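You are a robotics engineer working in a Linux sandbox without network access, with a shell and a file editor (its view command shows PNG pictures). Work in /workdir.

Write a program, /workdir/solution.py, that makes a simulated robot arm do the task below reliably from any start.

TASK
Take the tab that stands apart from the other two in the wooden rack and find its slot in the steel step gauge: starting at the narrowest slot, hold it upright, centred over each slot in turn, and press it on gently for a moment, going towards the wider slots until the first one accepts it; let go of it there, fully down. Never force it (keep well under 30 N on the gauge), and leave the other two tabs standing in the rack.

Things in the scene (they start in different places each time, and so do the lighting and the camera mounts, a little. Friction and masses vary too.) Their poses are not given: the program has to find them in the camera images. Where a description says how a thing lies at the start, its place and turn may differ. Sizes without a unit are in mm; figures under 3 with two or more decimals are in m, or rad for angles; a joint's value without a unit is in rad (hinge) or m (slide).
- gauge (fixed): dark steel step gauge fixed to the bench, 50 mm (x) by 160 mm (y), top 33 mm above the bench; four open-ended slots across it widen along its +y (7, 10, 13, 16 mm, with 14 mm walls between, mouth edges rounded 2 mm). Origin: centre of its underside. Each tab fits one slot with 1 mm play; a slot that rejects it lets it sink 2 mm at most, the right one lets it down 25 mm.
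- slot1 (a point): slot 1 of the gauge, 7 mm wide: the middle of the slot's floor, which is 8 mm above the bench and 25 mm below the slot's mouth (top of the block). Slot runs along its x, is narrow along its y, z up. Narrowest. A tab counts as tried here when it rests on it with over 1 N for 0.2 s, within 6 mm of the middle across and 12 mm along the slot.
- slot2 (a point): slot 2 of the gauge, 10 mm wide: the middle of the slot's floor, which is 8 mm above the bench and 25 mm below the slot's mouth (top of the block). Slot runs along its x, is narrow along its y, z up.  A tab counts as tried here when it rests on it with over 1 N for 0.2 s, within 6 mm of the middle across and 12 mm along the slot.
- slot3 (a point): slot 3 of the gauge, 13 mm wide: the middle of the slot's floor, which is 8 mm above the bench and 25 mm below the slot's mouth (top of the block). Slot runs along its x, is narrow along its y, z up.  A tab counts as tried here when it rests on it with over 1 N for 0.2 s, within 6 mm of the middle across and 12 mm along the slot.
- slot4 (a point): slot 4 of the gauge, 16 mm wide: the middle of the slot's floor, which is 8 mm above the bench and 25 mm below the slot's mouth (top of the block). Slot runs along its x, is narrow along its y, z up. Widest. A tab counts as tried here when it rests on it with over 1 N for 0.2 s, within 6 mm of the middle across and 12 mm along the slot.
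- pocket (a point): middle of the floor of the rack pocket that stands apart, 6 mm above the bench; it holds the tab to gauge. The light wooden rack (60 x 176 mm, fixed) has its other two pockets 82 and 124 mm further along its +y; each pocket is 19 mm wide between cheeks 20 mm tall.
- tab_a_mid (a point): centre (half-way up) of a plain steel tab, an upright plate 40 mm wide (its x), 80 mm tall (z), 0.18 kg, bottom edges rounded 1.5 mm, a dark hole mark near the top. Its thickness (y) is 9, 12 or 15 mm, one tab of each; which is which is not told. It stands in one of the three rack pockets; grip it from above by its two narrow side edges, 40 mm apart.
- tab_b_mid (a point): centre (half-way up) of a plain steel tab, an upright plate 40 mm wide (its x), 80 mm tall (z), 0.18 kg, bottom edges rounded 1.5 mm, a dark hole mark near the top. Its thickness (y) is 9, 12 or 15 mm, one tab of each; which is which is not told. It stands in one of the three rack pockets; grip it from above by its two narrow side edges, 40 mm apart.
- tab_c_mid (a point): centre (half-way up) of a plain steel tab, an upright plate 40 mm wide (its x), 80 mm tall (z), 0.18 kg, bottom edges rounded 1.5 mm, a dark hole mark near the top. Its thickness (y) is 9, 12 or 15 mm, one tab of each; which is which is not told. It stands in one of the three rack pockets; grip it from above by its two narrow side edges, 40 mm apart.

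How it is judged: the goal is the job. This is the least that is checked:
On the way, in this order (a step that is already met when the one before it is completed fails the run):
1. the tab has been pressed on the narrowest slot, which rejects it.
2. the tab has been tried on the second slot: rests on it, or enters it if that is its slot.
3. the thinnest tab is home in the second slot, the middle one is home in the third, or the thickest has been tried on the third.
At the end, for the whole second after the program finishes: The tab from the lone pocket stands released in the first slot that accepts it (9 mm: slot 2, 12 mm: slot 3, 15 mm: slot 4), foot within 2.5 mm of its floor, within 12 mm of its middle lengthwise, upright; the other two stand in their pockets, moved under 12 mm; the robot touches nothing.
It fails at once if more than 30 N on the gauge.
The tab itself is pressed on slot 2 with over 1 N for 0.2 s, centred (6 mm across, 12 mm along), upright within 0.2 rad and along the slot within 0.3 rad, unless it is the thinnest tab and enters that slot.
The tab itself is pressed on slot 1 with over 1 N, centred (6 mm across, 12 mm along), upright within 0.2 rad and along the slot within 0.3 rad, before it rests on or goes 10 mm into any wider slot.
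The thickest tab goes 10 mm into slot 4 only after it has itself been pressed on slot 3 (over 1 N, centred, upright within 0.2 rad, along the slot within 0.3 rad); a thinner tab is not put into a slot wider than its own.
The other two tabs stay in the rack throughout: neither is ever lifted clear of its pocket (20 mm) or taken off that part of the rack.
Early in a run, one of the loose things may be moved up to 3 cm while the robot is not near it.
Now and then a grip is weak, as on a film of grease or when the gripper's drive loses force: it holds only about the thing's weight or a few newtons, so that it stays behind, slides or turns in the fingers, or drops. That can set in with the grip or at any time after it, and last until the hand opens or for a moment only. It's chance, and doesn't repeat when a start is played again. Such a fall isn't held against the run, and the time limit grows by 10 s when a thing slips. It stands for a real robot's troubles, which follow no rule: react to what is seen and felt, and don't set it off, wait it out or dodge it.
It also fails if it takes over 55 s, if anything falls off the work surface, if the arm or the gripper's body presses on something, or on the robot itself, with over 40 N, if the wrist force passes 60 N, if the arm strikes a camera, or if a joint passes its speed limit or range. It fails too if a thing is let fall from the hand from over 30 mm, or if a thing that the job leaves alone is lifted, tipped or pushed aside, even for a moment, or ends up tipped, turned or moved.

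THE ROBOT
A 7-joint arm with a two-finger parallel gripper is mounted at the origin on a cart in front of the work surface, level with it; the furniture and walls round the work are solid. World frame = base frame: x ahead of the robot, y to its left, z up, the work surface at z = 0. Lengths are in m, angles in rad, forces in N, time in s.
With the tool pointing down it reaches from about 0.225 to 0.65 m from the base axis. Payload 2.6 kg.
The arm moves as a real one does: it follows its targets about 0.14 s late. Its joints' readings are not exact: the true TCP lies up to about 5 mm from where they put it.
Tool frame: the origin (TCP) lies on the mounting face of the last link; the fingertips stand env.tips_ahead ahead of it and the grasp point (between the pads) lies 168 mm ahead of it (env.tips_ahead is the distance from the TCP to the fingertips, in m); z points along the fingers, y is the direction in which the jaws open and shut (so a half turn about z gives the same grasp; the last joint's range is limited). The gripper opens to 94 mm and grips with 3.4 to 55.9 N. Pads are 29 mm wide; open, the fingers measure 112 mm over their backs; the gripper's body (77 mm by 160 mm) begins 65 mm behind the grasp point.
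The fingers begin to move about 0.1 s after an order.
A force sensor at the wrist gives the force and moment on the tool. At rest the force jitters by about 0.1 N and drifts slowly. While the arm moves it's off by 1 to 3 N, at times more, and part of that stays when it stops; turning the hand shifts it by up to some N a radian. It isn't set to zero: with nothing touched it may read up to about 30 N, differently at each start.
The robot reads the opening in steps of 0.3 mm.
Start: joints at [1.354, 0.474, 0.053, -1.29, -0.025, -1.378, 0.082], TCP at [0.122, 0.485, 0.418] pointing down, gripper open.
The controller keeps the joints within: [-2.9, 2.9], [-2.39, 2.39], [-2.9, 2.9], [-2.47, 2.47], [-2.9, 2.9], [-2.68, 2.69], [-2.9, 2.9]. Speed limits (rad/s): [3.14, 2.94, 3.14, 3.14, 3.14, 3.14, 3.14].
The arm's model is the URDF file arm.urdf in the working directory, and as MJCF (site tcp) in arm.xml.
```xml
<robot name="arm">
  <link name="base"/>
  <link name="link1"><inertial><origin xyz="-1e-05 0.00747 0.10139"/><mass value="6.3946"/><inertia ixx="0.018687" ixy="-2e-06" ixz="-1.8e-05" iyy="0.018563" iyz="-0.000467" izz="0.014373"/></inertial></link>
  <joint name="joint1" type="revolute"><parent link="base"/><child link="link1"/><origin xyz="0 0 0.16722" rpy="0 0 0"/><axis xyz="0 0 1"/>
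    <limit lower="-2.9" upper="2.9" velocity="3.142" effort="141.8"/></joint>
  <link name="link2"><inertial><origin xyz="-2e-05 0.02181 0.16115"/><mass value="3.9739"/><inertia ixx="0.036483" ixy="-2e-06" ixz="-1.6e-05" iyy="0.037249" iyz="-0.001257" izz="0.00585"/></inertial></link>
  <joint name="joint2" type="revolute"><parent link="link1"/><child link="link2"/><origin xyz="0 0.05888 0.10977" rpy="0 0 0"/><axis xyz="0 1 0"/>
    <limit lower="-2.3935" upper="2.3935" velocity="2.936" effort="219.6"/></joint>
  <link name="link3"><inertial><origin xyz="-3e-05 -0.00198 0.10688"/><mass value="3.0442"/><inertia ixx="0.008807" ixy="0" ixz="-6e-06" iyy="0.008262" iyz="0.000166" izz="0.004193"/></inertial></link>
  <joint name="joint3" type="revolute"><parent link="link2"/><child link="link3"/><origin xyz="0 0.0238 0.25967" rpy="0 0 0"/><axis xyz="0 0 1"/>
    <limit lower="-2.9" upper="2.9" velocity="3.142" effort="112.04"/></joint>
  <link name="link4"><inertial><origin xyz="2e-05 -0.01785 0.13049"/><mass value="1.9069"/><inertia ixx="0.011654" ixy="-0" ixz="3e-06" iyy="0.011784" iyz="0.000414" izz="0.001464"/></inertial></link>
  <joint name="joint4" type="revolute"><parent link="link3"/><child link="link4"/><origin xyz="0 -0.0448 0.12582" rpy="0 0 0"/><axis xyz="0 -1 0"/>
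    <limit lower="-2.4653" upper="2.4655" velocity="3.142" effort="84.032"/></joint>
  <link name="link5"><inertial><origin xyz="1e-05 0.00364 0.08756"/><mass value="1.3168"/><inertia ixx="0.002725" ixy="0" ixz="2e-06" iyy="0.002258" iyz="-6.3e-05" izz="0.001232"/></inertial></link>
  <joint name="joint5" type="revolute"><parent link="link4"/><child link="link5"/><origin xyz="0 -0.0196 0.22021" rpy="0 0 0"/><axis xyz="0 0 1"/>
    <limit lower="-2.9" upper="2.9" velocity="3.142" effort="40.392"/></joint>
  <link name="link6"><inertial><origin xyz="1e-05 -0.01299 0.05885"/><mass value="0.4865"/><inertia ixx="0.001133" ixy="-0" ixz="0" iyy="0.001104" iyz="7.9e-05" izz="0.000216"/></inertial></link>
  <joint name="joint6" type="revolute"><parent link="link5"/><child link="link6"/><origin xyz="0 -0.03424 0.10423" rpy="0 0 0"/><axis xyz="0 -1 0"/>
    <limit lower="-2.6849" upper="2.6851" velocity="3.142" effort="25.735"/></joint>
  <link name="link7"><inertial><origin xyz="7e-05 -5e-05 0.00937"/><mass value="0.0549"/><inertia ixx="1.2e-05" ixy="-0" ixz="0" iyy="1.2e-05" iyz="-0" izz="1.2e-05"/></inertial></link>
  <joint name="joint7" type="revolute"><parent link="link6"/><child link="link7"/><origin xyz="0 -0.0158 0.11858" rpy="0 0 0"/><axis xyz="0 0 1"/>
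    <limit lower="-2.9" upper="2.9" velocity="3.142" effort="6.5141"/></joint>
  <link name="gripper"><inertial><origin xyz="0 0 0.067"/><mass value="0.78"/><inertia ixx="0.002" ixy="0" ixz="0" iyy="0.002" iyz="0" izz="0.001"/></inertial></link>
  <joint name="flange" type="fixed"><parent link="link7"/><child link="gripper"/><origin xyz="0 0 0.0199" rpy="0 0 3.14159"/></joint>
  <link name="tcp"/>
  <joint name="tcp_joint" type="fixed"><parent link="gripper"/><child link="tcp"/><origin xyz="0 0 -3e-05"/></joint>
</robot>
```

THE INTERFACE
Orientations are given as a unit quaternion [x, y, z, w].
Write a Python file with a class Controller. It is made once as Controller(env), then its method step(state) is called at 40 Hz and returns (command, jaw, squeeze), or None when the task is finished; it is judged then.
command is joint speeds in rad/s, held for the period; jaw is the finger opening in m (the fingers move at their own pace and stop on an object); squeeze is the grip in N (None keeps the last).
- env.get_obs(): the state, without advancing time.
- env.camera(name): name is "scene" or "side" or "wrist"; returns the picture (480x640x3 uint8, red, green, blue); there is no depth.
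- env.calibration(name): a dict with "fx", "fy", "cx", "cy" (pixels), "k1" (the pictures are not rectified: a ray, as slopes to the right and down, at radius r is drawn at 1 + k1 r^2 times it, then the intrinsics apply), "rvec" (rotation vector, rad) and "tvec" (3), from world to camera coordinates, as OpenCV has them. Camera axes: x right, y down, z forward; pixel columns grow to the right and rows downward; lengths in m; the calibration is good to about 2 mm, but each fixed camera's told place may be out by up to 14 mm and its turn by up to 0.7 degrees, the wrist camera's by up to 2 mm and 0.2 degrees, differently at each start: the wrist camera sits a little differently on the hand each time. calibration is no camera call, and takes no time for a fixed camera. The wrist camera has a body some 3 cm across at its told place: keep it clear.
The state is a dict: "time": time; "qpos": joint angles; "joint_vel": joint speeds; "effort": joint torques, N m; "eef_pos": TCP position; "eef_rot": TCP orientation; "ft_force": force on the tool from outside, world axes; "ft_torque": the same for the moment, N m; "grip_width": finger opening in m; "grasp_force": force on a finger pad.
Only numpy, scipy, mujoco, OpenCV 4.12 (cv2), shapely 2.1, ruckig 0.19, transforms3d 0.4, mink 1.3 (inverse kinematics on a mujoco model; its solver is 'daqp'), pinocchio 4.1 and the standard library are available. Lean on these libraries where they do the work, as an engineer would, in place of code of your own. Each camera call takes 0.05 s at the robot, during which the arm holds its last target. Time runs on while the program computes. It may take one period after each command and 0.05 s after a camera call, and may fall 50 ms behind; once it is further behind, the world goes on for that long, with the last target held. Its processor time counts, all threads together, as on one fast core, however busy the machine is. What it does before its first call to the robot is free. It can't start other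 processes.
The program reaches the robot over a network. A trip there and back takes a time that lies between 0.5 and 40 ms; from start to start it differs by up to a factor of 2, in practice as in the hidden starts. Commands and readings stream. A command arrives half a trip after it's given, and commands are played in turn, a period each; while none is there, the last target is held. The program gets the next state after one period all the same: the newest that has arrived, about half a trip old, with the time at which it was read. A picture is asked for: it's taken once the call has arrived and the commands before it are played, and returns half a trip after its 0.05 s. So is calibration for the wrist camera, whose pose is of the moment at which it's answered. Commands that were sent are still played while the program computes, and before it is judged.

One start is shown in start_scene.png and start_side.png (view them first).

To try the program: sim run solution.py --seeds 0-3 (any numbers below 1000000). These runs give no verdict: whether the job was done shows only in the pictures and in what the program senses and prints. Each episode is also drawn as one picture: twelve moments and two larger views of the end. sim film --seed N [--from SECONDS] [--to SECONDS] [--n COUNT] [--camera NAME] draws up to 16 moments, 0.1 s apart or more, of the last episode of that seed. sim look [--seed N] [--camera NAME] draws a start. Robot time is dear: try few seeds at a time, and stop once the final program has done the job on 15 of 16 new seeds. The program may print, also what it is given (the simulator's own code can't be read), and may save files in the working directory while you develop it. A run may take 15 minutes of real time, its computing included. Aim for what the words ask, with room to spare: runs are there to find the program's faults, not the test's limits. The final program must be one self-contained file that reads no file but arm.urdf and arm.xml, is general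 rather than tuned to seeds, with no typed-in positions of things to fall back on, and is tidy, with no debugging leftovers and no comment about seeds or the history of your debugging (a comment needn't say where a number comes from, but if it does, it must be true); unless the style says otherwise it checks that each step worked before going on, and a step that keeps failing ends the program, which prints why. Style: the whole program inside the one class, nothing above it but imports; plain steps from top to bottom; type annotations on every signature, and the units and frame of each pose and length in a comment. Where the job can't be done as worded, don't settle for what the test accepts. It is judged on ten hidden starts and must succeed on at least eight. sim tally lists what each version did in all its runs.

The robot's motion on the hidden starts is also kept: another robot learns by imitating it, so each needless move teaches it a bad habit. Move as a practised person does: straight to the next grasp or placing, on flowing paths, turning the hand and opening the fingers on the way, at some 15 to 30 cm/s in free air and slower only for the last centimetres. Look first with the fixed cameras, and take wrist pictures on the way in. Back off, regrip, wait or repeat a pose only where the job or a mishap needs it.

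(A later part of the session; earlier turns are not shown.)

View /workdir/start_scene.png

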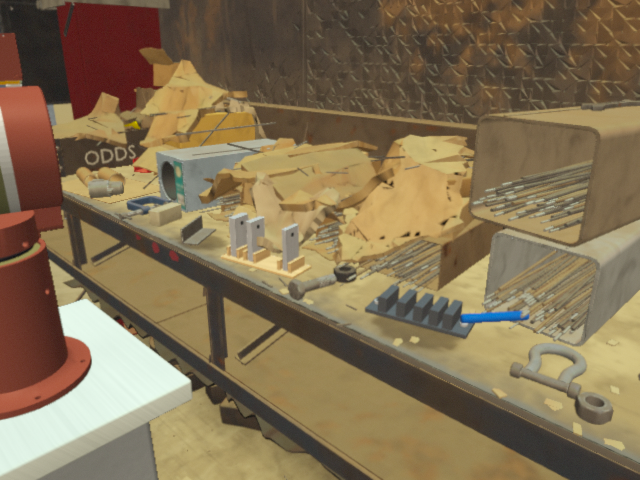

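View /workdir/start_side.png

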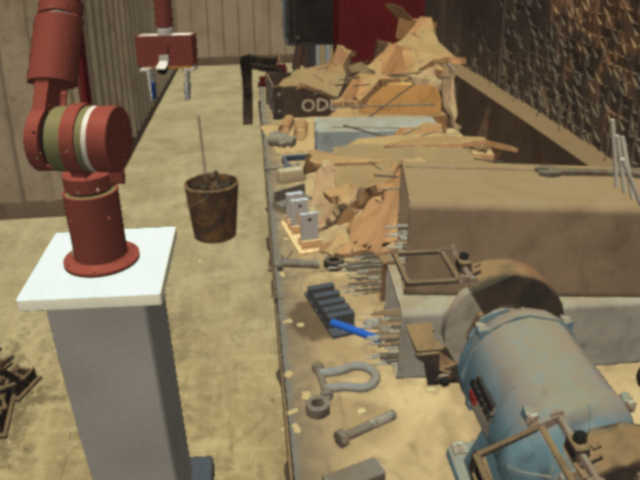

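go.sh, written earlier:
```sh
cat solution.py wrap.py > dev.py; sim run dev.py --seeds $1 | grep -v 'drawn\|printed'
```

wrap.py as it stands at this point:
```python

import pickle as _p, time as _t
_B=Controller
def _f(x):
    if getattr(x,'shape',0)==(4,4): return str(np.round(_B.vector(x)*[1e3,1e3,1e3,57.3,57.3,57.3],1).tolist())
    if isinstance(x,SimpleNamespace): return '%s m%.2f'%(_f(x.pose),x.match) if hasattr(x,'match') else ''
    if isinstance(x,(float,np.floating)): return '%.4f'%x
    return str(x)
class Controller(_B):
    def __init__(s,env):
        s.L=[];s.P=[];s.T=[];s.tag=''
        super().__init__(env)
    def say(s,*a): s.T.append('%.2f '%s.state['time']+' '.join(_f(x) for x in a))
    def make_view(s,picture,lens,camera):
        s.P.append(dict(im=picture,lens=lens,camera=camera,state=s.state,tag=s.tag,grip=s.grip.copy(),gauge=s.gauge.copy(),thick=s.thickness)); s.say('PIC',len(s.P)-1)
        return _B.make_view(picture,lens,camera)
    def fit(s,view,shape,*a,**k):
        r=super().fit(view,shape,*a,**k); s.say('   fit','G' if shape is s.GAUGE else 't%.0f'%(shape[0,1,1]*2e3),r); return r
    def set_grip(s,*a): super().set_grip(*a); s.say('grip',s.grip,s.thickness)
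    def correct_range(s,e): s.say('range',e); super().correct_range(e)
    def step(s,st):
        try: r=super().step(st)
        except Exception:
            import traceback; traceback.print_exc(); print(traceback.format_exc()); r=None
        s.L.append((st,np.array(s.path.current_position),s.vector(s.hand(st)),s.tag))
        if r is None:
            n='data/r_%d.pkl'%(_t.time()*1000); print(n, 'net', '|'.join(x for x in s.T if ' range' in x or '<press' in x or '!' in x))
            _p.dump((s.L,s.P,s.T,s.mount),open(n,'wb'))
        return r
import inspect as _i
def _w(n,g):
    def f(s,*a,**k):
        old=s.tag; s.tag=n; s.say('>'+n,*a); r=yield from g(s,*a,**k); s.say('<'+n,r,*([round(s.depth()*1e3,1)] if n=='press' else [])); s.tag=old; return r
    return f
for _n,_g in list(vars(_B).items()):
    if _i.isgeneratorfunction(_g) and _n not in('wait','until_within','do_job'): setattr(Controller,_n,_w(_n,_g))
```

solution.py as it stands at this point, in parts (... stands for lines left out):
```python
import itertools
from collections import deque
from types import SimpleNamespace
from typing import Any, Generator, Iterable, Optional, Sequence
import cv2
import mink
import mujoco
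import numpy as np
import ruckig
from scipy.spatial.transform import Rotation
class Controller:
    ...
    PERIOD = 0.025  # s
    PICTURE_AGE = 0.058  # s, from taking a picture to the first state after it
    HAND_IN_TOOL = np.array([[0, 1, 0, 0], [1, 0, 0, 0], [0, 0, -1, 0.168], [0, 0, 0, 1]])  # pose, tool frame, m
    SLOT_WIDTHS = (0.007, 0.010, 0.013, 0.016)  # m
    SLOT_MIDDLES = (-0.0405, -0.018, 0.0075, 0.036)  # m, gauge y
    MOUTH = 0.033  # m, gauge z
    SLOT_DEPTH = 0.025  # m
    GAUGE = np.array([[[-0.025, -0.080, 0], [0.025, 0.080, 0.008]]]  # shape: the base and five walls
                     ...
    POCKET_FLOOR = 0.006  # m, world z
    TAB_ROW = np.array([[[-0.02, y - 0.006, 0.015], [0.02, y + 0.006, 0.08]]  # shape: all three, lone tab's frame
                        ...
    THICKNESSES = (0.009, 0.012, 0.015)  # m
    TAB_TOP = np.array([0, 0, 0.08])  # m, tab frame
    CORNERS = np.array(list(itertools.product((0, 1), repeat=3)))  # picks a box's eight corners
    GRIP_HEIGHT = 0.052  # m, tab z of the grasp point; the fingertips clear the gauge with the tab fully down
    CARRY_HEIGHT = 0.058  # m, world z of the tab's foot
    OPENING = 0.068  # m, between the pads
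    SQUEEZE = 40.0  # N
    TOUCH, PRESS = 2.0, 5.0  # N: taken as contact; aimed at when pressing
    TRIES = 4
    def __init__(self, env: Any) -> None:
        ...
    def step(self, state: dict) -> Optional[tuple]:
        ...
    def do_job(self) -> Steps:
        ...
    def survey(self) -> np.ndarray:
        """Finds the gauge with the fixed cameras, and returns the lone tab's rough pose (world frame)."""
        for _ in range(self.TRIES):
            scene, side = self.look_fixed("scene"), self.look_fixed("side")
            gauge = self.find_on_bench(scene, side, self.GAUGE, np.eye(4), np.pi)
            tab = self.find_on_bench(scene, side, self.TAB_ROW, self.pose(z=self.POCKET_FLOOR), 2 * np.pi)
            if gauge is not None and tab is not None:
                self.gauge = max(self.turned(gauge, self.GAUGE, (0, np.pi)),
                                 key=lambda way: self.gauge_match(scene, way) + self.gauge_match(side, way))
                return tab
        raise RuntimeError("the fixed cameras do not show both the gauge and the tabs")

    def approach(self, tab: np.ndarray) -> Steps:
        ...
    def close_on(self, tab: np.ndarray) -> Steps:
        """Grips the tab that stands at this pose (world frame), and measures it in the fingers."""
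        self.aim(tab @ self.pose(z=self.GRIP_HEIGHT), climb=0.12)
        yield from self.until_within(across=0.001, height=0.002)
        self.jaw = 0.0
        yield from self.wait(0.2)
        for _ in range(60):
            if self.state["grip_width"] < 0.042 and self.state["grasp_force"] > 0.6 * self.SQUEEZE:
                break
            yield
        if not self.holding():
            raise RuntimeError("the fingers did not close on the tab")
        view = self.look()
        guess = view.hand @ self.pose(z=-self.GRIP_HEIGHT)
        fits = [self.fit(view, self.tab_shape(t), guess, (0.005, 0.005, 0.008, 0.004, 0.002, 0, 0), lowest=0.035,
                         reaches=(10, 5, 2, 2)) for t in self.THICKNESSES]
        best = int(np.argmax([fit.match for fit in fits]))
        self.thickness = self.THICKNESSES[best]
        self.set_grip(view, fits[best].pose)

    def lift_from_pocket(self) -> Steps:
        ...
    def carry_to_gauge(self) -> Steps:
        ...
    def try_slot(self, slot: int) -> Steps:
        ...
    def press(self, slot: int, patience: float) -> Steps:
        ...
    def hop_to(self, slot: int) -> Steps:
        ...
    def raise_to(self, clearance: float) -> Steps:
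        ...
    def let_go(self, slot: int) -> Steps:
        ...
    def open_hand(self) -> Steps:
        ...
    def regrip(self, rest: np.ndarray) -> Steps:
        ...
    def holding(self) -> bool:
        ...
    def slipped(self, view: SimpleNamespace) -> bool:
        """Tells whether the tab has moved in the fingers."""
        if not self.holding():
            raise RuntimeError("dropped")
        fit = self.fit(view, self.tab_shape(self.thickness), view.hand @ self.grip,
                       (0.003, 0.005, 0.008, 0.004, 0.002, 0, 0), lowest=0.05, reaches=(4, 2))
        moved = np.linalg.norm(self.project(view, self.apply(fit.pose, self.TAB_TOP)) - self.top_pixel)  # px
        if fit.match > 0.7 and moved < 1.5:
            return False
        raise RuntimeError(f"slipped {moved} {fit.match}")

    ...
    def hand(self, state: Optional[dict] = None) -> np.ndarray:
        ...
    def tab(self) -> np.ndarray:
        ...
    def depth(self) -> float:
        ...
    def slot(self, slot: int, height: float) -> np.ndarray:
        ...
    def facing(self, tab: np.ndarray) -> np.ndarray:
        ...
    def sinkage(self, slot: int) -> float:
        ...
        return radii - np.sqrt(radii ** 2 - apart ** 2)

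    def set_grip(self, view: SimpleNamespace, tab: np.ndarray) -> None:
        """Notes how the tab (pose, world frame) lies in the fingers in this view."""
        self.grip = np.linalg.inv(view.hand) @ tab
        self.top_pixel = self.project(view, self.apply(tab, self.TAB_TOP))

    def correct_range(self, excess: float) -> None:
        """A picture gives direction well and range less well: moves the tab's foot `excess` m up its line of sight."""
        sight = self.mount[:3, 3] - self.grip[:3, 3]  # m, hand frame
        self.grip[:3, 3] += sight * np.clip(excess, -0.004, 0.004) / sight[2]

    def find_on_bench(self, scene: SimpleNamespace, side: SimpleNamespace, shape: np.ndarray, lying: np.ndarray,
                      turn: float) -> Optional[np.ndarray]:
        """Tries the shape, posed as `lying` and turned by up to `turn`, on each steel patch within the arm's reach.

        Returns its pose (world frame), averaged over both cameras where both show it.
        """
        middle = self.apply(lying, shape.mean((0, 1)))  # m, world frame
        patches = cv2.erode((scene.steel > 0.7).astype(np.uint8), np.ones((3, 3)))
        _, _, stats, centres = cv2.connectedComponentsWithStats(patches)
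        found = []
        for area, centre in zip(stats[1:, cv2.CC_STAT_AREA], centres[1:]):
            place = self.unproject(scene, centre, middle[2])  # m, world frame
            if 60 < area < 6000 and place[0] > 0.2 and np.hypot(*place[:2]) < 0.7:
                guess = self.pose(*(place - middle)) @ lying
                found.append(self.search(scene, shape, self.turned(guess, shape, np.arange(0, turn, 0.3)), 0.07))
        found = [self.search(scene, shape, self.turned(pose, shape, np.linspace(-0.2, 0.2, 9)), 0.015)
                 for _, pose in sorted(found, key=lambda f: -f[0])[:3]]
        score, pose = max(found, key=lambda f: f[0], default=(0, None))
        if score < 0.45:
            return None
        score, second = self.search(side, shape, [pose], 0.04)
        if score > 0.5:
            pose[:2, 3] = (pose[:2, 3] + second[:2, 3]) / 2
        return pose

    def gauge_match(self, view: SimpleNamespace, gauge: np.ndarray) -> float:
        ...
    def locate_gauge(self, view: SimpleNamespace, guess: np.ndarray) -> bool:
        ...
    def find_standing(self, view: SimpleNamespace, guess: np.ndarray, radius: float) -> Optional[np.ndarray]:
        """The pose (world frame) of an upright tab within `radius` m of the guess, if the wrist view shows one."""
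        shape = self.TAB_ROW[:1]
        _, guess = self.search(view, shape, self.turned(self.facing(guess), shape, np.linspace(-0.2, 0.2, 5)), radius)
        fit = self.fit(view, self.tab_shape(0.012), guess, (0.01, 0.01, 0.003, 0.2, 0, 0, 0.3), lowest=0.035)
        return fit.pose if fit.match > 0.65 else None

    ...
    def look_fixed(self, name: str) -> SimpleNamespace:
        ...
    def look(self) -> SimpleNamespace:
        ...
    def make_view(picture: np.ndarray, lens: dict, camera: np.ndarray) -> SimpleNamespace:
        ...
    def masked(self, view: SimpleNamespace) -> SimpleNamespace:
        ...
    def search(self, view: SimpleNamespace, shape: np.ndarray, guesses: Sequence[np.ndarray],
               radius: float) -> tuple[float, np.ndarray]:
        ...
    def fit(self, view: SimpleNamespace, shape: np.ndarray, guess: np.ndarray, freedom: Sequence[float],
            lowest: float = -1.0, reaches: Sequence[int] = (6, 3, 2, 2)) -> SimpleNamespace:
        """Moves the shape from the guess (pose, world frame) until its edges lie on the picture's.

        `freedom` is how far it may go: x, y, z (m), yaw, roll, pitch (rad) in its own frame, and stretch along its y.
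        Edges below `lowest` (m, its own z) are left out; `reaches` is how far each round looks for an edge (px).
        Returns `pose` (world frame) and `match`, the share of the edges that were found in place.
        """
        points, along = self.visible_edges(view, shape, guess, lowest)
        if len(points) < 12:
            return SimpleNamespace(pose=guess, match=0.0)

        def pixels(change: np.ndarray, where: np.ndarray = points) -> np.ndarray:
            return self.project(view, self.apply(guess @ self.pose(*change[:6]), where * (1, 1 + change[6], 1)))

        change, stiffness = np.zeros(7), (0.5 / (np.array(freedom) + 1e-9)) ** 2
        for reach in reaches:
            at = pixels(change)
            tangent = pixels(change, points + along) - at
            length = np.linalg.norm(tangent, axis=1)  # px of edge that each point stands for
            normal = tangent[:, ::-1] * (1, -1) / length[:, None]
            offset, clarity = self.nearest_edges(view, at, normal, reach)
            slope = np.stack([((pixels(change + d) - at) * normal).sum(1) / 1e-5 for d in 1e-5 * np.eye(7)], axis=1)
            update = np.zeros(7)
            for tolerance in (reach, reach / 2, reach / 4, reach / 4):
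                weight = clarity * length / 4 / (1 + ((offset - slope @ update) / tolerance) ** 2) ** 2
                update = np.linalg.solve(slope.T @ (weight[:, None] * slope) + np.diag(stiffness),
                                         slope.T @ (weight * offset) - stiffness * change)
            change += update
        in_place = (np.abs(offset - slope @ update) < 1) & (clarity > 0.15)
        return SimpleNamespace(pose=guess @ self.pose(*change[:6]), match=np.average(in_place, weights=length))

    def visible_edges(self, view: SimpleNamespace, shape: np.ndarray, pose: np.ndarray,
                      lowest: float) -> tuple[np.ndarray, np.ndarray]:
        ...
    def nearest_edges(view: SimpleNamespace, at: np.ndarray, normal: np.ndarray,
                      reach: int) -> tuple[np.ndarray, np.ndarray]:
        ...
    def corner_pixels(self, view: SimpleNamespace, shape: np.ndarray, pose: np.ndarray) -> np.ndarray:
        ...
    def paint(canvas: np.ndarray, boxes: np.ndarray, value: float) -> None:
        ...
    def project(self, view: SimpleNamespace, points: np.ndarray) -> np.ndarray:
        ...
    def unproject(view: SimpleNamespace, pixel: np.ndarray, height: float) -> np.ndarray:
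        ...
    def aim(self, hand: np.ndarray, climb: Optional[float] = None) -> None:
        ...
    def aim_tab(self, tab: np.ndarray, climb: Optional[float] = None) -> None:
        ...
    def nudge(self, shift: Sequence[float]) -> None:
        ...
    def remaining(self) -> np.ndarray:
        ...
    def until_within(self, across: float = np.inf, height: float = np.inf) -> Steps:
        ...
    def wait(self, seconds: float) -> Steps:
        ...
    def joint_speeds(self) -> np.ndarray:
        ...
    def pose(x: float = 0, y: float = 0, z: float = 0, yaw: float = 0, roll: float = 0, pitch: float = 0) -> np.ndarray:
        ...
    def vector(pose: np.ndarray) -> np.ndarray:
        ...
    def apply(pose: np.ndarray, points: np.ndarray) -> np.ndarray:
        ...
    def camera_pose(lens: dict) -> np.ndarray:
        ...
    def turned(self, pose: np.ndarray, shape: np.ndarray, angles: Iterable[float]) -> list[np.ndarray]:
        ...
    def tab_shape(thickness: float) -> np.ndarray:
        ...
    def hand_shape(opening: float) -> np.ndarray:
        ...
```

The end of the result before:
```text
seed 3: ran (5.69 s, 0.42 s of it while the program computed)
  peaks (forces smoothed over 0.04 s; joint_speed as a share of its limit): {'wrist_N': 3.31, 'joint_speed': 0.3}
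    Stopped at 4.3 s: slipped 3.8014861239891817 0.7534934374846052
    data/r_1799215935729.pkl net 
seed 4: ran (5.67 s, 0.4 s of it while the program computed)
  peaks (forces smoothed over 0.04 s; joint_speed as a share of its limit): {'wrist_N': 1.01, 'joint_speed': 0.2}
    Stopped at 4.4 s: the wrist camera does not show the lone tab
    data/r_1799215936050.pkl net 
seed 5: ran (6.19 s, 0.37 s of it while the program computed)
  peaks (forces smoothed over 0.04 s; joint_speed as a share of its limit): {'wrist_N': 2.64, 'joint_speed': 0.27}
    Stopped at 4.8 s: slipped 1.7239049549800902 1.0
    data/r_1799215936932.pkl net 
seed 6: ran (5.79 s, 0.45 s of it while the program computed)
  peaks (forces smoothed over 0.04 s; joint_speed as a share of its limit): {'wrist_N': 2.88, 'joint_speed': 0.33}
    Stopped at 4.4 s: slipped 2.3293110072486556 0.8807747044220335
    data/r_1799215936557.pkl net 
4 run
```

```bash
cd /workdir; cat > sh.py <<'E'
import pickle,glob,sys,numpy as np,cv2
# usage: sh.py idsuffix[:pics] ...
ims=[]
for a in sys.argv[1:]:
    i,_,ps=a.partition(':'); f=glob.glob('data/r_*%s.pkl'%i)[0]
    L,P,T,m=pickle.load(open(f,'rb'))
    if not ps or ps[0]=='+': print('==',f); print('\n'.join(T))
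    for k in ps.strip('+').split(',') if ps.strip('+') else []:
        im=P[int(k)]['im'].copy(); cv2.putText(im,'%s:%s %.2f'%(i,k,P[int(k)]['state']['time']),(5,470),0,.7,(255,255,0),2); ims.append(im)
if ims:
    while len(ims)%3: ims.append(ims[0]*0)
    cv2.imwrite('a.png',np.vstack([np.hstack(ims[i:i+3]) for i in range(0,len(ims),3)])[...,::-1])
E
python3 sh.py 35729:+-3,-2,-1 36050:+2,3,-1 36932:+-3,-2,-1 36557:+-3,-2,-1
```

View /workdir/a.png

```text
== data/r_1799215935729.pkl
0.00 PIC 0
0.00 PIC 1
0.00    fit G [425.0, -214.8, -0.0, 2.0, 0.0, 0.0] m0.65
0.00    fit G [439.5, -228.7, 0.0, 1.7, 0.0, 0.0] m0.79
0.00    fit G [425.8, -220.7, -0.0, -178.1, 0.0, -0.0] m0.48
0.00    fit G [439.4, -228.7, 0.0, -178.1, 0.0, 0.0] m0.81
0.00 >approach [457.9, 82.7, 6.0, 5.7, 0.0, 0.0]
2.35 PIC 2
2.41    fit t12 [456.3, 92.0, 6.0, 5.4, 0.0, 0.0] m0.73
2.98 PIC 3
3.03    fit t12 [456.3, 91.5, 4.6, 5.4, 0.0, -0.0] m1.00
3.03 <approach [456.3, 91.5, 4.6, 5.4, 0.0, -0.0]
3.03 >close_on [456.3, 91.5, 4.6, 5.4, 0.0, -0.0]
3.91 PIC 4
3.97    fit t9 [450.2, 106.2, 33.8, 5.3, 0.1, -0.0] m0.83
3.97    fit t12 [456.9, 89.7, 3.4, 5.3, 0.1, -0.0] m0.97
3.97    fit t15 [462.6, 73.3, -26.6, 5.3, 0.1, -0.0] m0.98
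3.97 grip [4.8, -18.6, -83.3, -0.1, -0.0, 0.0] 0.0150
3.97 <close_on None
3.97 >lift_from_pocket
4.34 PIC 5
4.39    fit t15 [455.8, 70.7, -18.0, 5.3, 0.7, -0.2] m0.75
== data/r_1799215936050.pkl
0.00 PIC 0
0.00 PIC 1
0.00    fit G [458.1, -206.4, -0.0, 168.0, 0.0, 0.0] m0.65
0.00    fit G [457.4, -221.1, -0.0, 168.3, 0.0, 0.0] m0.89
0.00    fit G [457.8, -206.5, -0.0, -12.0, 0.0, 0.0] m0.79
0.00    fit G [457.3, -221.0, -0.0, -11.6, 0.0, 0.0] m0.87
0.00 >approach [476.6, 261.0, 6.0, 171.9, 0.0, 0.0]
2.13 PIC 2
2.18    fit t12 [440.8, 348.2, 5.9, 5.4, 0.0, 0.0] m0.16
2.93 PIC 3
2.99    fit t12 [458.8, 346.6, 6.0, -10.3, 0.0, 0.0] m0.14
3.49 PIC 4
3.54    fit t12 [463.0, 347.0, 6.1, -36.2, 0.0, 0.0] m0.19
3.97 PIC 5
4.02    fit t12 [452.1, 349.4, 5.8, -15.2, 0.0, 0.0] m0.19
== data/r_1799215936932.pkl
0.00 PIC 0
0.00 PIC 1
0.00    fit G [453.3, -268.1, -0.0, -6.0, 0.0, 0.0] m0.80
0.00    fit G [448.3, -260.7, -0.0, -5.9, 0.0, 0.0] m0.94
0.00    fit G [453.7, -267.9, -0.0, 173.6, 0.0, 0.0] m0.60
0.00    fit G [448.3, -260.7, -0.0, 174.1, 0.0, 0.0] m0.95
0.00 >approach [438.7, -28.5, 6.0, -2.9, 0.0, 0.0]
2.77 PIC 2
2.83    fit t12 [443.6, -39.5, 6.0, -2.4, 0.0, 0.0] m0.75
3.43 PIC 3
3.48    fit t12 [443.6, -40.4, 4.4, -2.6, 0.0, -0.0] m1.00
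3.48 <approach [443.6, -40.4, 4.4, -2.6, 0.0, -0.0]
3.48 >close_on [443.6, -40.4, 4.4, -2.6, 0.0, -0.0]
4.41 PIC 4
4.46    fit t9 [441.1, -23.7, 35.3, -2.6, 0.0, 0.0] m0.83
4.46    fit t12 [444.2, -40.5, 5.7, -2.6, 0.0, 0.0] m0.99
4.46    fit t15 [442.6, -56.8, -23.6, -2.6, 0.0, 0.0] m0.95
4.46 grip [0.8, -0.1, -50.7, -0.1, -0.0, 0.0] 0.0120
4.46 <close_on None
4.46 >lift_from_pocket
4.83 PIC 5
4.89    fit t12 [438.6, -41.1, 16.5, -2.7, 0.6, -0.1] m1.00
== data/r_1799215936557.pkl
0.00 PIC 0
0.00 PIC 1
0.00    fit G [466.3, -165.1, 0.0, -3.4, 0.0, 0.0] m0.69
0.00    fit G [460.5, -167.7, -0.0, -4.1, 0.0, 0.0] m0.98
0.00    fit G [466.5, -165.4, 0.0, 176.5, 0.0, -0.0] m0.59
0.00    fit G [460.5, -167.7, -0.0, 176.0, 0.0, 0.0] m0.98
0.00 >approach [512.3, 104.1, 6.0, 14.3, 0.0, 0.0]
2.36 PIC 2
2.41    fit t12 [487.5, 56.5, 6.0, 13.8, 0.0, 0.0] m0.88
3.03 PIC 3
3.09    fit t12 [490.0, 55.8, 6.8, 11.2, 0.0, -0.0] m0.81
3.09 <approach [490.0, 55.8, 6.8, 11.2, 0.0, -0.0]
3.09 >close_on [490.0, 55.8, 6.8, 11.2, 0.0, -0.0]
4.02 PIC 4
4.07    fit t9 [483.2, 99.1, 88.2, 11.3, 0.1, 0.0] m0.15
4.07    fit t12 [488.7, 68.5, 31.3, 11.3, 0.1, 0.0] m0.83
4.07    fit t15 [489.0, 54.9, 7.3, 11.2, 0.1, 0.0] m0.91
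4.07 grip [-0.8, -0.7, -51.6, -0.1, -0.0, 0.0] 0.0150
4.07 <close_on None
4.07 >lift_from_pocket
4.44 PIC 5
4.49    fit t15 [483.5, 53.2, 16.0, 11.1, 0.7, -0.1] m0.88
```

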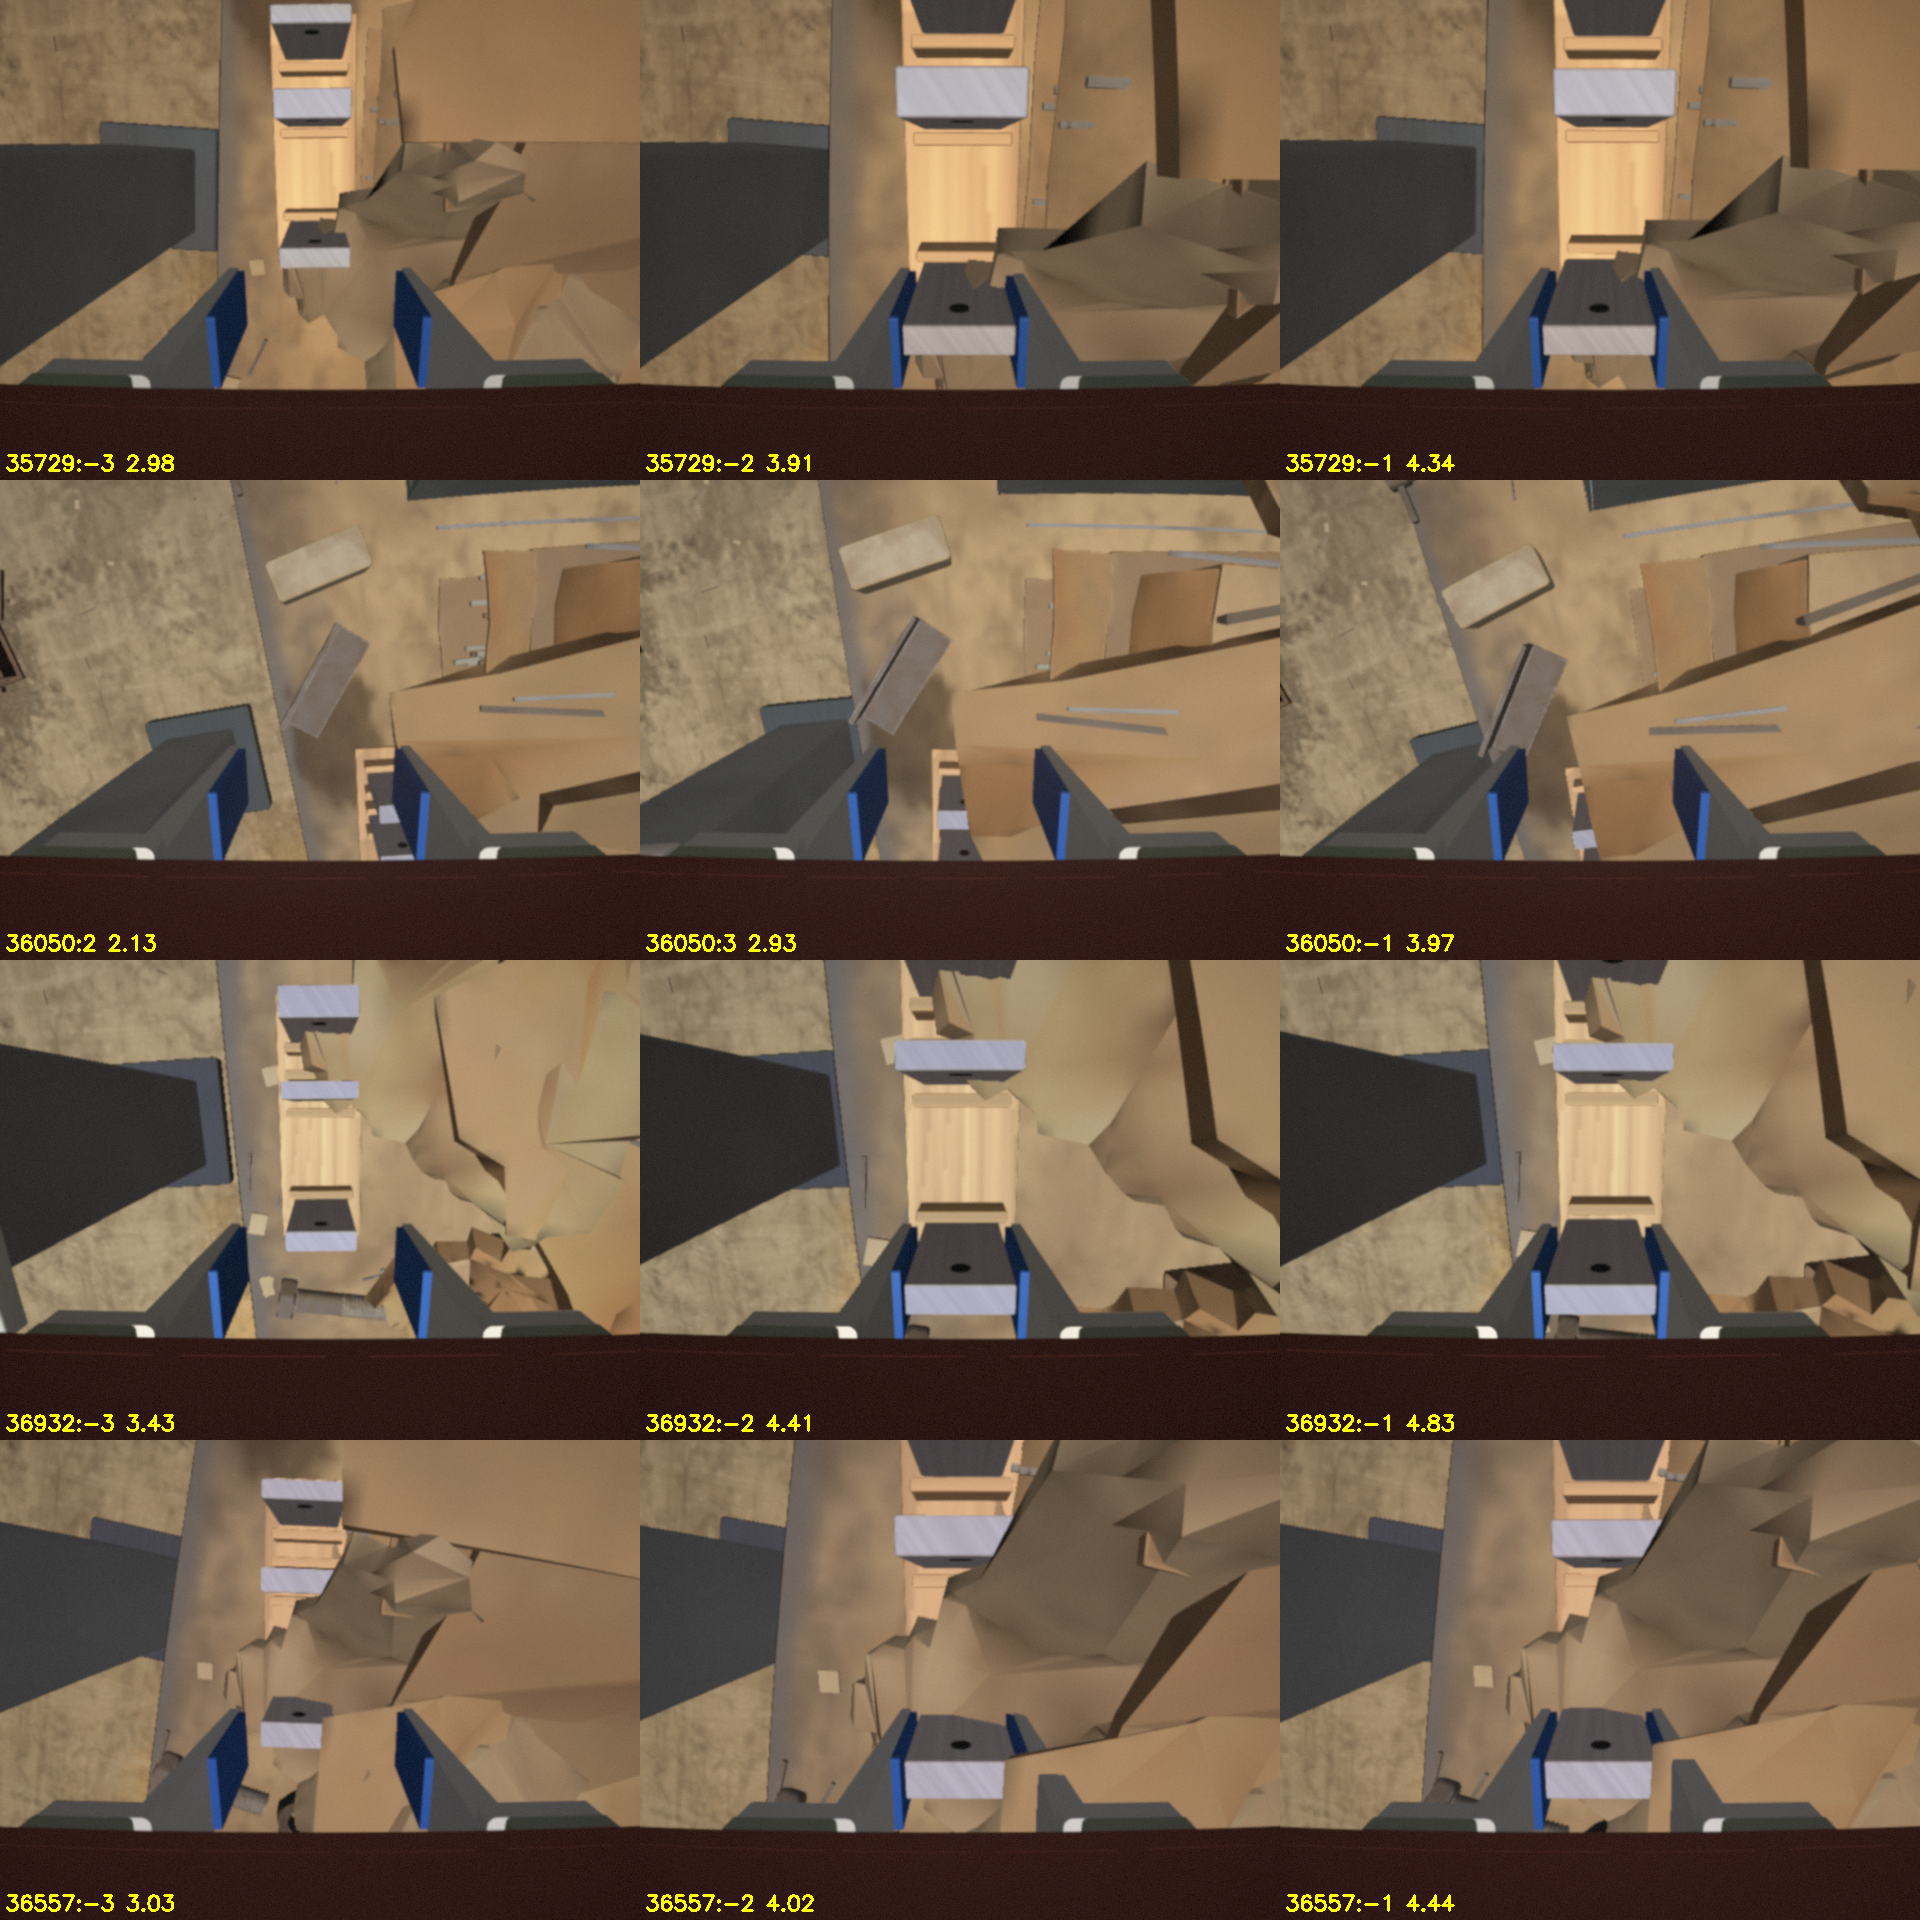

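```bash
cd /workdir; python3 - <<'E'
s=open('solution.py').read()
def rep(a,b):
    global s
    assert s.count(a)==1,a
    s=s.replace(a,b)
rep('''        guess = view.hand @ self.pose(z=-self.GRIP_HEIGHT)
        fits = [self.fit(view, self.tab_shape(t), guess, (0.005, 0.005, 0.008, 0.004, 0.002, 0, 0), lowest=0.035,
                         reaches=(10, 5, 2, 2)) for t in self.THICKNESSES]
        best = int(np.argmax([fit.match for fit in fits]))
        self.thickness = self.THICKNESSES[best]
        self.set_grip(view, fits[best].pose)
''','''        guess = view.hand @ self.pose(*(np.linalg.inv(view.hand) @ tab)[:3, 3] * (0, 1, 1))
        fit = self.fit(view, self.tab_shape(self.thickness), guess, (0.003, 0.003, 0.002, 0.004, 0.002, 0, 0.1),
                       lowest=0.035, reaches=(8, 4, 2, 2))
        self.set_thickness(self.thickness * fit.stretch)
        self.set_grip(view, fit.pose)
''')
rep('''        return fit.pose if fit.match > 0.65 else None
''','''        if fit.match < 0.55:
            return None
        self.set_thickness(0.012 * fit.stretch)
        return fit.pose
''')
rep('''    def correct_range(''','''    def set_thickness(self, measured: float) -> None:
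        """Notes which of the three thicknesses (m) the tab has."""
        self.thickness = min(self.THICKNESSES, key=lambda thickness: abs(thickness - measured))

    def correct_range(''')
rep("match=0.0)","stretch=1.0, match=0.0)")
rep("return SimpleNamespace(pose=guess @ self.pose(*change[:6]), match=np.average(in_place, weights=length))","return SimpleNamespace(pose=guess @ self.pose(*change[:6]), stretch=1 + change[6],\n                               match=np.average(in_place, weights=length))")
rep("moved = np.linalg.norm(self.project(view, self.apply(fit.pose, self.TAB_TOP)) - self.top_pixel)","moved = abs(self.project(view, self.apply(fit.pose, self.TAB_TOP))[1] - self.top_pixel[1])")
rep("fit.match > 0.7 and moved","fit.match > 0.6 and moved")
open('solution.py','w').write(s)
s=open('wrap.py').read()
s=s.replace("'%s m%.2f'%(_f(x.pose),x.match)","'%s m%.2f s%.3f'%(_f(x.pose),x.match,x.stretch)")
open('wrap.py','w').write(s)
E
cat > off.py <<'E'
import pickle,glob,numpy as np,time,cv2
from solution import Controller as C
cv2.setNumThreads(1)
c=C.__new__(C)
def f(T): return str(np.round(C.vector(T)*[1e3,1e3,1e3,57.3,57.3,57.3],1).tolist())
def fixed():
    for n in sorted(glob.glob('data/p0*')):
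        d=pickle.load(open(n,'rb')); yield [C.make_view(d[k][0],d[k][1],C.camera_pose(d[k][1])) for k in('scene','side')]
    for n in sorted(glob.glob('data/r_*')):
        P=pickle.load(open(n,'rb'))[1]; yield [C.make_view(p['im'],p['lens'],p['camera']) for p in P[:2]]
E
cat > t4.py <<'E'
from off import *
for sc,sd in fixed():
    T=c.find_on_bench(sc,sd,c.TAB_ROW,c.pose(z=.006),np.pi)
    out=[]
    for v in (sc,sd):
      for w in c.turned(c.pose(*T[:3,3],yaw=c.vector(T)[3]),c.TAB_ROW,(0,np.pi)):
        s,P=c.search(v,c.TAB_ROW,c.turned(w,c.TAB_ROW,np.linspace(-.2,.2,9)),.05)
        m=c.fit(v,c.TAB_ROW,P,(.01,.01,0,.1,0,0,0),lowest=.03,reaches=(3,2,2)).match
        out.append('%4d %.2f %.2f'%(np.degrees(c.vector(P)[3]),s,m))
    print(' | '.join(out))
E
python3 t4.py
```

```text
   5 0.75 0.95 | -177 0.43 0.61 |    5 0.73 0.62 | -177 0.71 0.58
   8 0.78 0.55 | -168 0.42 0.44 |    5 0.82 0.85 | -174 0.76 0.59
 174 0.55 0.40 |   -5 0.72 0.64 |  174 0.67 0.65 |   -5 0.66 0.64
  -2 0.78 0.56 |  177 0.56 0.42 |   -2 0.76 0.90 |  177 0.77 0.67
   0 0.78 0.77 |  177 0.48 0.63 |   -2 0.70 0.93 |  177 0.70 0.79
  14 0.72 0.61 | -162 0.44 0.54 |   17 0.63 0.39 | -168 0.55 0.50
  20 0.75 0.74 | -165 0.48 0.56 |   17 0.62 0.56 | -162 0.50 0.44
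  17 0.66 0.81 | -171 0.42 0.52 |   14 0.70 0.60 | -165 0.61 0.49
  14 0.66 0.72 | -174 0.40 0.38 |   11 0.69 0.81 | -168 0.62 0.42
  -2 0.82 0.73 |  177 0.55 0.56 |   -2 0.82 0.81 |  177 0.82 0.74
   0 0.75 0.59 |  180 0.55 0.54 |    0 0.69 0.62 |  180 0.70 0.55
   5 0.66 0.84 | -171 0.41 0.57 |    5 0.66 0.59 | -174 0.62 0.46
   8 0.71 0.84 | -174 0.44 0.69 |    8 0.72 0.54 | -171 0.67 0.48
  11 0.78 0.63 | -162 0.44 0.50 |   11 0.80 0.78 | -168 0.69 0.60
   2 0.65 0.61 |  177 0.44 0.39 |    5 0.60 0.58 | -168 0.60 0.38
 174 0.55 0.40 |   -5 0.72 0.64 |  174 0.67 0.66 |   -5 0.66 0.63
  14 0.72 0.60 | -162 0.44 0.55 |   17 0.63 0.39 | -168 0.55 0.49
   0 0.78 0.77 |  177 0.48 0.64 |   -2 0.71 0.93 |  177 0.71 0.79
```

```bash
cd /workdir; cat > ed.py <<'E'
s=open('solution.py').read()
def rep(a,b):
    global s
    assert s.count(a)==1,(s.count(a),a)
    s=s.replace(a,b)
def between(a,b,new):
    global s
    i=s.index(a); j=s.index(b,i); s=s[:i]+new+s[j:]
def save(): open('solution.py','w').write(s)
E
python3 - <<'E'
from ed import *
rep('''        found = [self.search(scene, shape, self.turned(pose, shape, np.linspace(-0.2, 0.2, 9)), 0.015)
                 for _, pose in sorted(found, key=lambda f: -f[0])[:3]]''','''        found = [self.search(scene, shape, self.turned(pose, shape, half + np.linspace(-0.2, 0.2, 9)), 0.04)
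                 for _, pose in sorted(found, key=lambda f: -f[0])[:3] for half in (0, np.pi)]''')
rep("key=lambda way: self.gauge_match(scene, way) + self.gauge_match(side, way))","key=lambda way: self.gauge_match(scene, way))")
save()
E
cat > t4.py <<'E'
from off import *
for sc,sd in fixed():
    t=time.process_time()
    T=c.find_on_bench(sc,sd,c.TAB_ROW,c.pose(z=.006),2*np.pi); G=c.find_on_bench(sc,sd,c.GAUGE,np.eye(4),np.pi)
    print(f(T),f(G),[round(c.gauge_match(sc,w),2) for w in c.turned(G,c.GAUGE,(0,np.pi))],round(time.process_time()-t,2))
E
python3 t4.py; mv data/r_* old/; sh go.sh 3-6
```

```text
[462.0, -20.6, 6.0, 5.7, 0.0, 0.0] [448.0, -284.1, -0.0, 11.5, 0.0, 0.0] [np.float64(0.74), np.float64(0.51)] 0.48
[463.3, -1.8, 6.0, 8.6, 0.0, 0.0] [511.6, -276.4, -0.0, -13.8, 0.0, 0.0] [np.float64(0.72), np.float64(0.56)] 0.41
[456.2, 132.5, 6.0, -8.1, 0.0, 0.0] [457.0, -210.7, -0.0, -11.0, 0.0, 0.0] [np.float64(0.8), np.float64(0.65)] 0.72
[435.9, 19.1, 6.0, -2.9, 0.0, 0.0] [490.3, -225.2, -0.0, -11.0, 0.0, 0.0] [np.float64(0.69), np.float64(0.61)] 0.72
[438.8, -28.3, 6.0, -2.9, 0.0, 0.0] [450.3, -263.9, 0.0, -2.9, 0.0, 0.0] [np.float64(0.8), np.float64(0.6)] 0.73
[512.2, 104.1, 6.0, 14.3, 0.0, 0.0] [464.0, -164.3, -0.0, -2.9, 0.0, 0.0] [np.float64(0.69), np.float64(0.59)] 0.72
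[478.4, 27.3, 6.0, 17.2, 0.0, 0.0] [451.6, -247.9, -0.0, 8.6, 0.0, 0.0] [np.float64(0.79), np.float64(0.58)] 0.49
[475.5, 99.8, 6.0, 17.2, 0.0, 0.0] [460.1, -295.8, -0.0, 8.6, 0.0, 0.0] [np.float64(0.79), np.float64(0.56)] 0.62
[509.2, 1.7, 6.0, 14.3, 0.0, 0.0] [505.1, -307.5, -0.0, -8.1, 0.0, 0.0] [np.float64(0.73), np.float64(0.55)] 0.47
[428.8, -32.1, 6.0, -2.9, 0.0, 0.0] [463.3, -309.1, -0.0, -13.8, 0.0, 0.0] [np.float64(0.84), np.float64(0.68)] 0.68
[431.8, 46.1, 6.0, 0.0, 0.0, 0.0] [492.8, -207.1, -0.0, -11.0, 0.0, 0.0] [np.float64(0.81), np.float64(0.69)] 0.77
[461.0, 94.6, 6.0, 5.7, 0.0, 0.0] [486.7, -176.8, -0.0, -8.6, 0.0, 0.0] [np.float64(0.77), np.float64(0.66)] 0.8
[463.4, 63.7, 6.0, 8.6, 0.0, 0.0] [433.7, -236.2, 0.0, 8.6, 0.0, 0.0] [np.float64(0.88), np.float64(0.63)] 0.57
[468.3, -30.4, 6.0, 11.5, 0.0, 0.0] [479.7, -286.4, 0.0, -16.7, 0.0, 0.0] [np.float64(0.79), np.float64(0.69)] 0.67
[457.9, 82.7, 6.0, 5.7, 0.0, 0.0] [432.8, -227.5, -0.0, 2.9, 0.0, 0.0] [np.float64(0.65), np.float64(0.48)] 0.66
[456.2, 132.5, 6.0, -8.1, 0.0, 0.0] [457.0, -210.7, -0.0, -11.0, 0.0, 0.0] [np.float64(0.8), np.float64(0.65)] 0.72
[512.3, 104.1, 6.0, 14.3, 0.0, 0.0] [464.0, -164.4, -0.0, -2.9, 0.0, 0.0] [np.float64(0.69), np.float64(0.59)] 0.67
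[438.7, -28.5, 6.0, -2.9, 0.0, 0.0] [450.3, -264.0, -0.0, -2.9, 0.0, 0.0] [np.float64(0.8), np.float64(0.6)] 0.63
seed 3: ran (12.35 s, 0.42 s of it while the program computed)
  peaks (forces smoothed over 0.04 s; joint_speed as a share of its limit): {'wrist_N': 7.3, 'joint_speed': 0.3}
    Stopped at 11.0 s: slipped 1.5538400999734563 1.0
    data/r_1799216050869.pkl net 8.66 <press True 4.6000|8.72 range 0.0045|10.99 <press True 2.1000
seed 4: ran (14.62 s, 0.41 s of it while the program computed)
  peaks (forces smoothed over 0.04 s; joint_speed as a share of its limit): {'wrist_N': 11.2, 'joint_speed': 0.26}
    The 15 mm tab stands in slot 2.
    data/r_1799216054314.pkl net 8.46 <press True 3.6000|8.51 range 0.0026|12.42 <press True 25.7000
seed 5: ran (16.71 s, 0.41 s of it while the program computed)
  peaks (forces smoothed over 0.04 s; joint_speed as a share of its limit): {'wrist_N': 9.47, 'joint_speed': 0.27}
    The 12 mm tab stands in slot 3.
    data/r_1799216054052.pkl net 8.44 <press True 2.3000|8.49 range 0.0021|10.70 <press True 1.3000|10.75 range 0.0002|14.50 <press True 24.9000
seed 6: ran (5.76 s, 0.42 s of it while the program computed)
  peaks (forces smoothed over 0.04 s; joint_speed as a share of its limit): {'wrist_N': 2.74, 'joint_speed': 0.33}
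    Stopped at 4.4 s: slipped 3.103300689339278 0.8823285055300142
    data/r_1799216044250.pkl net 
4 run
```

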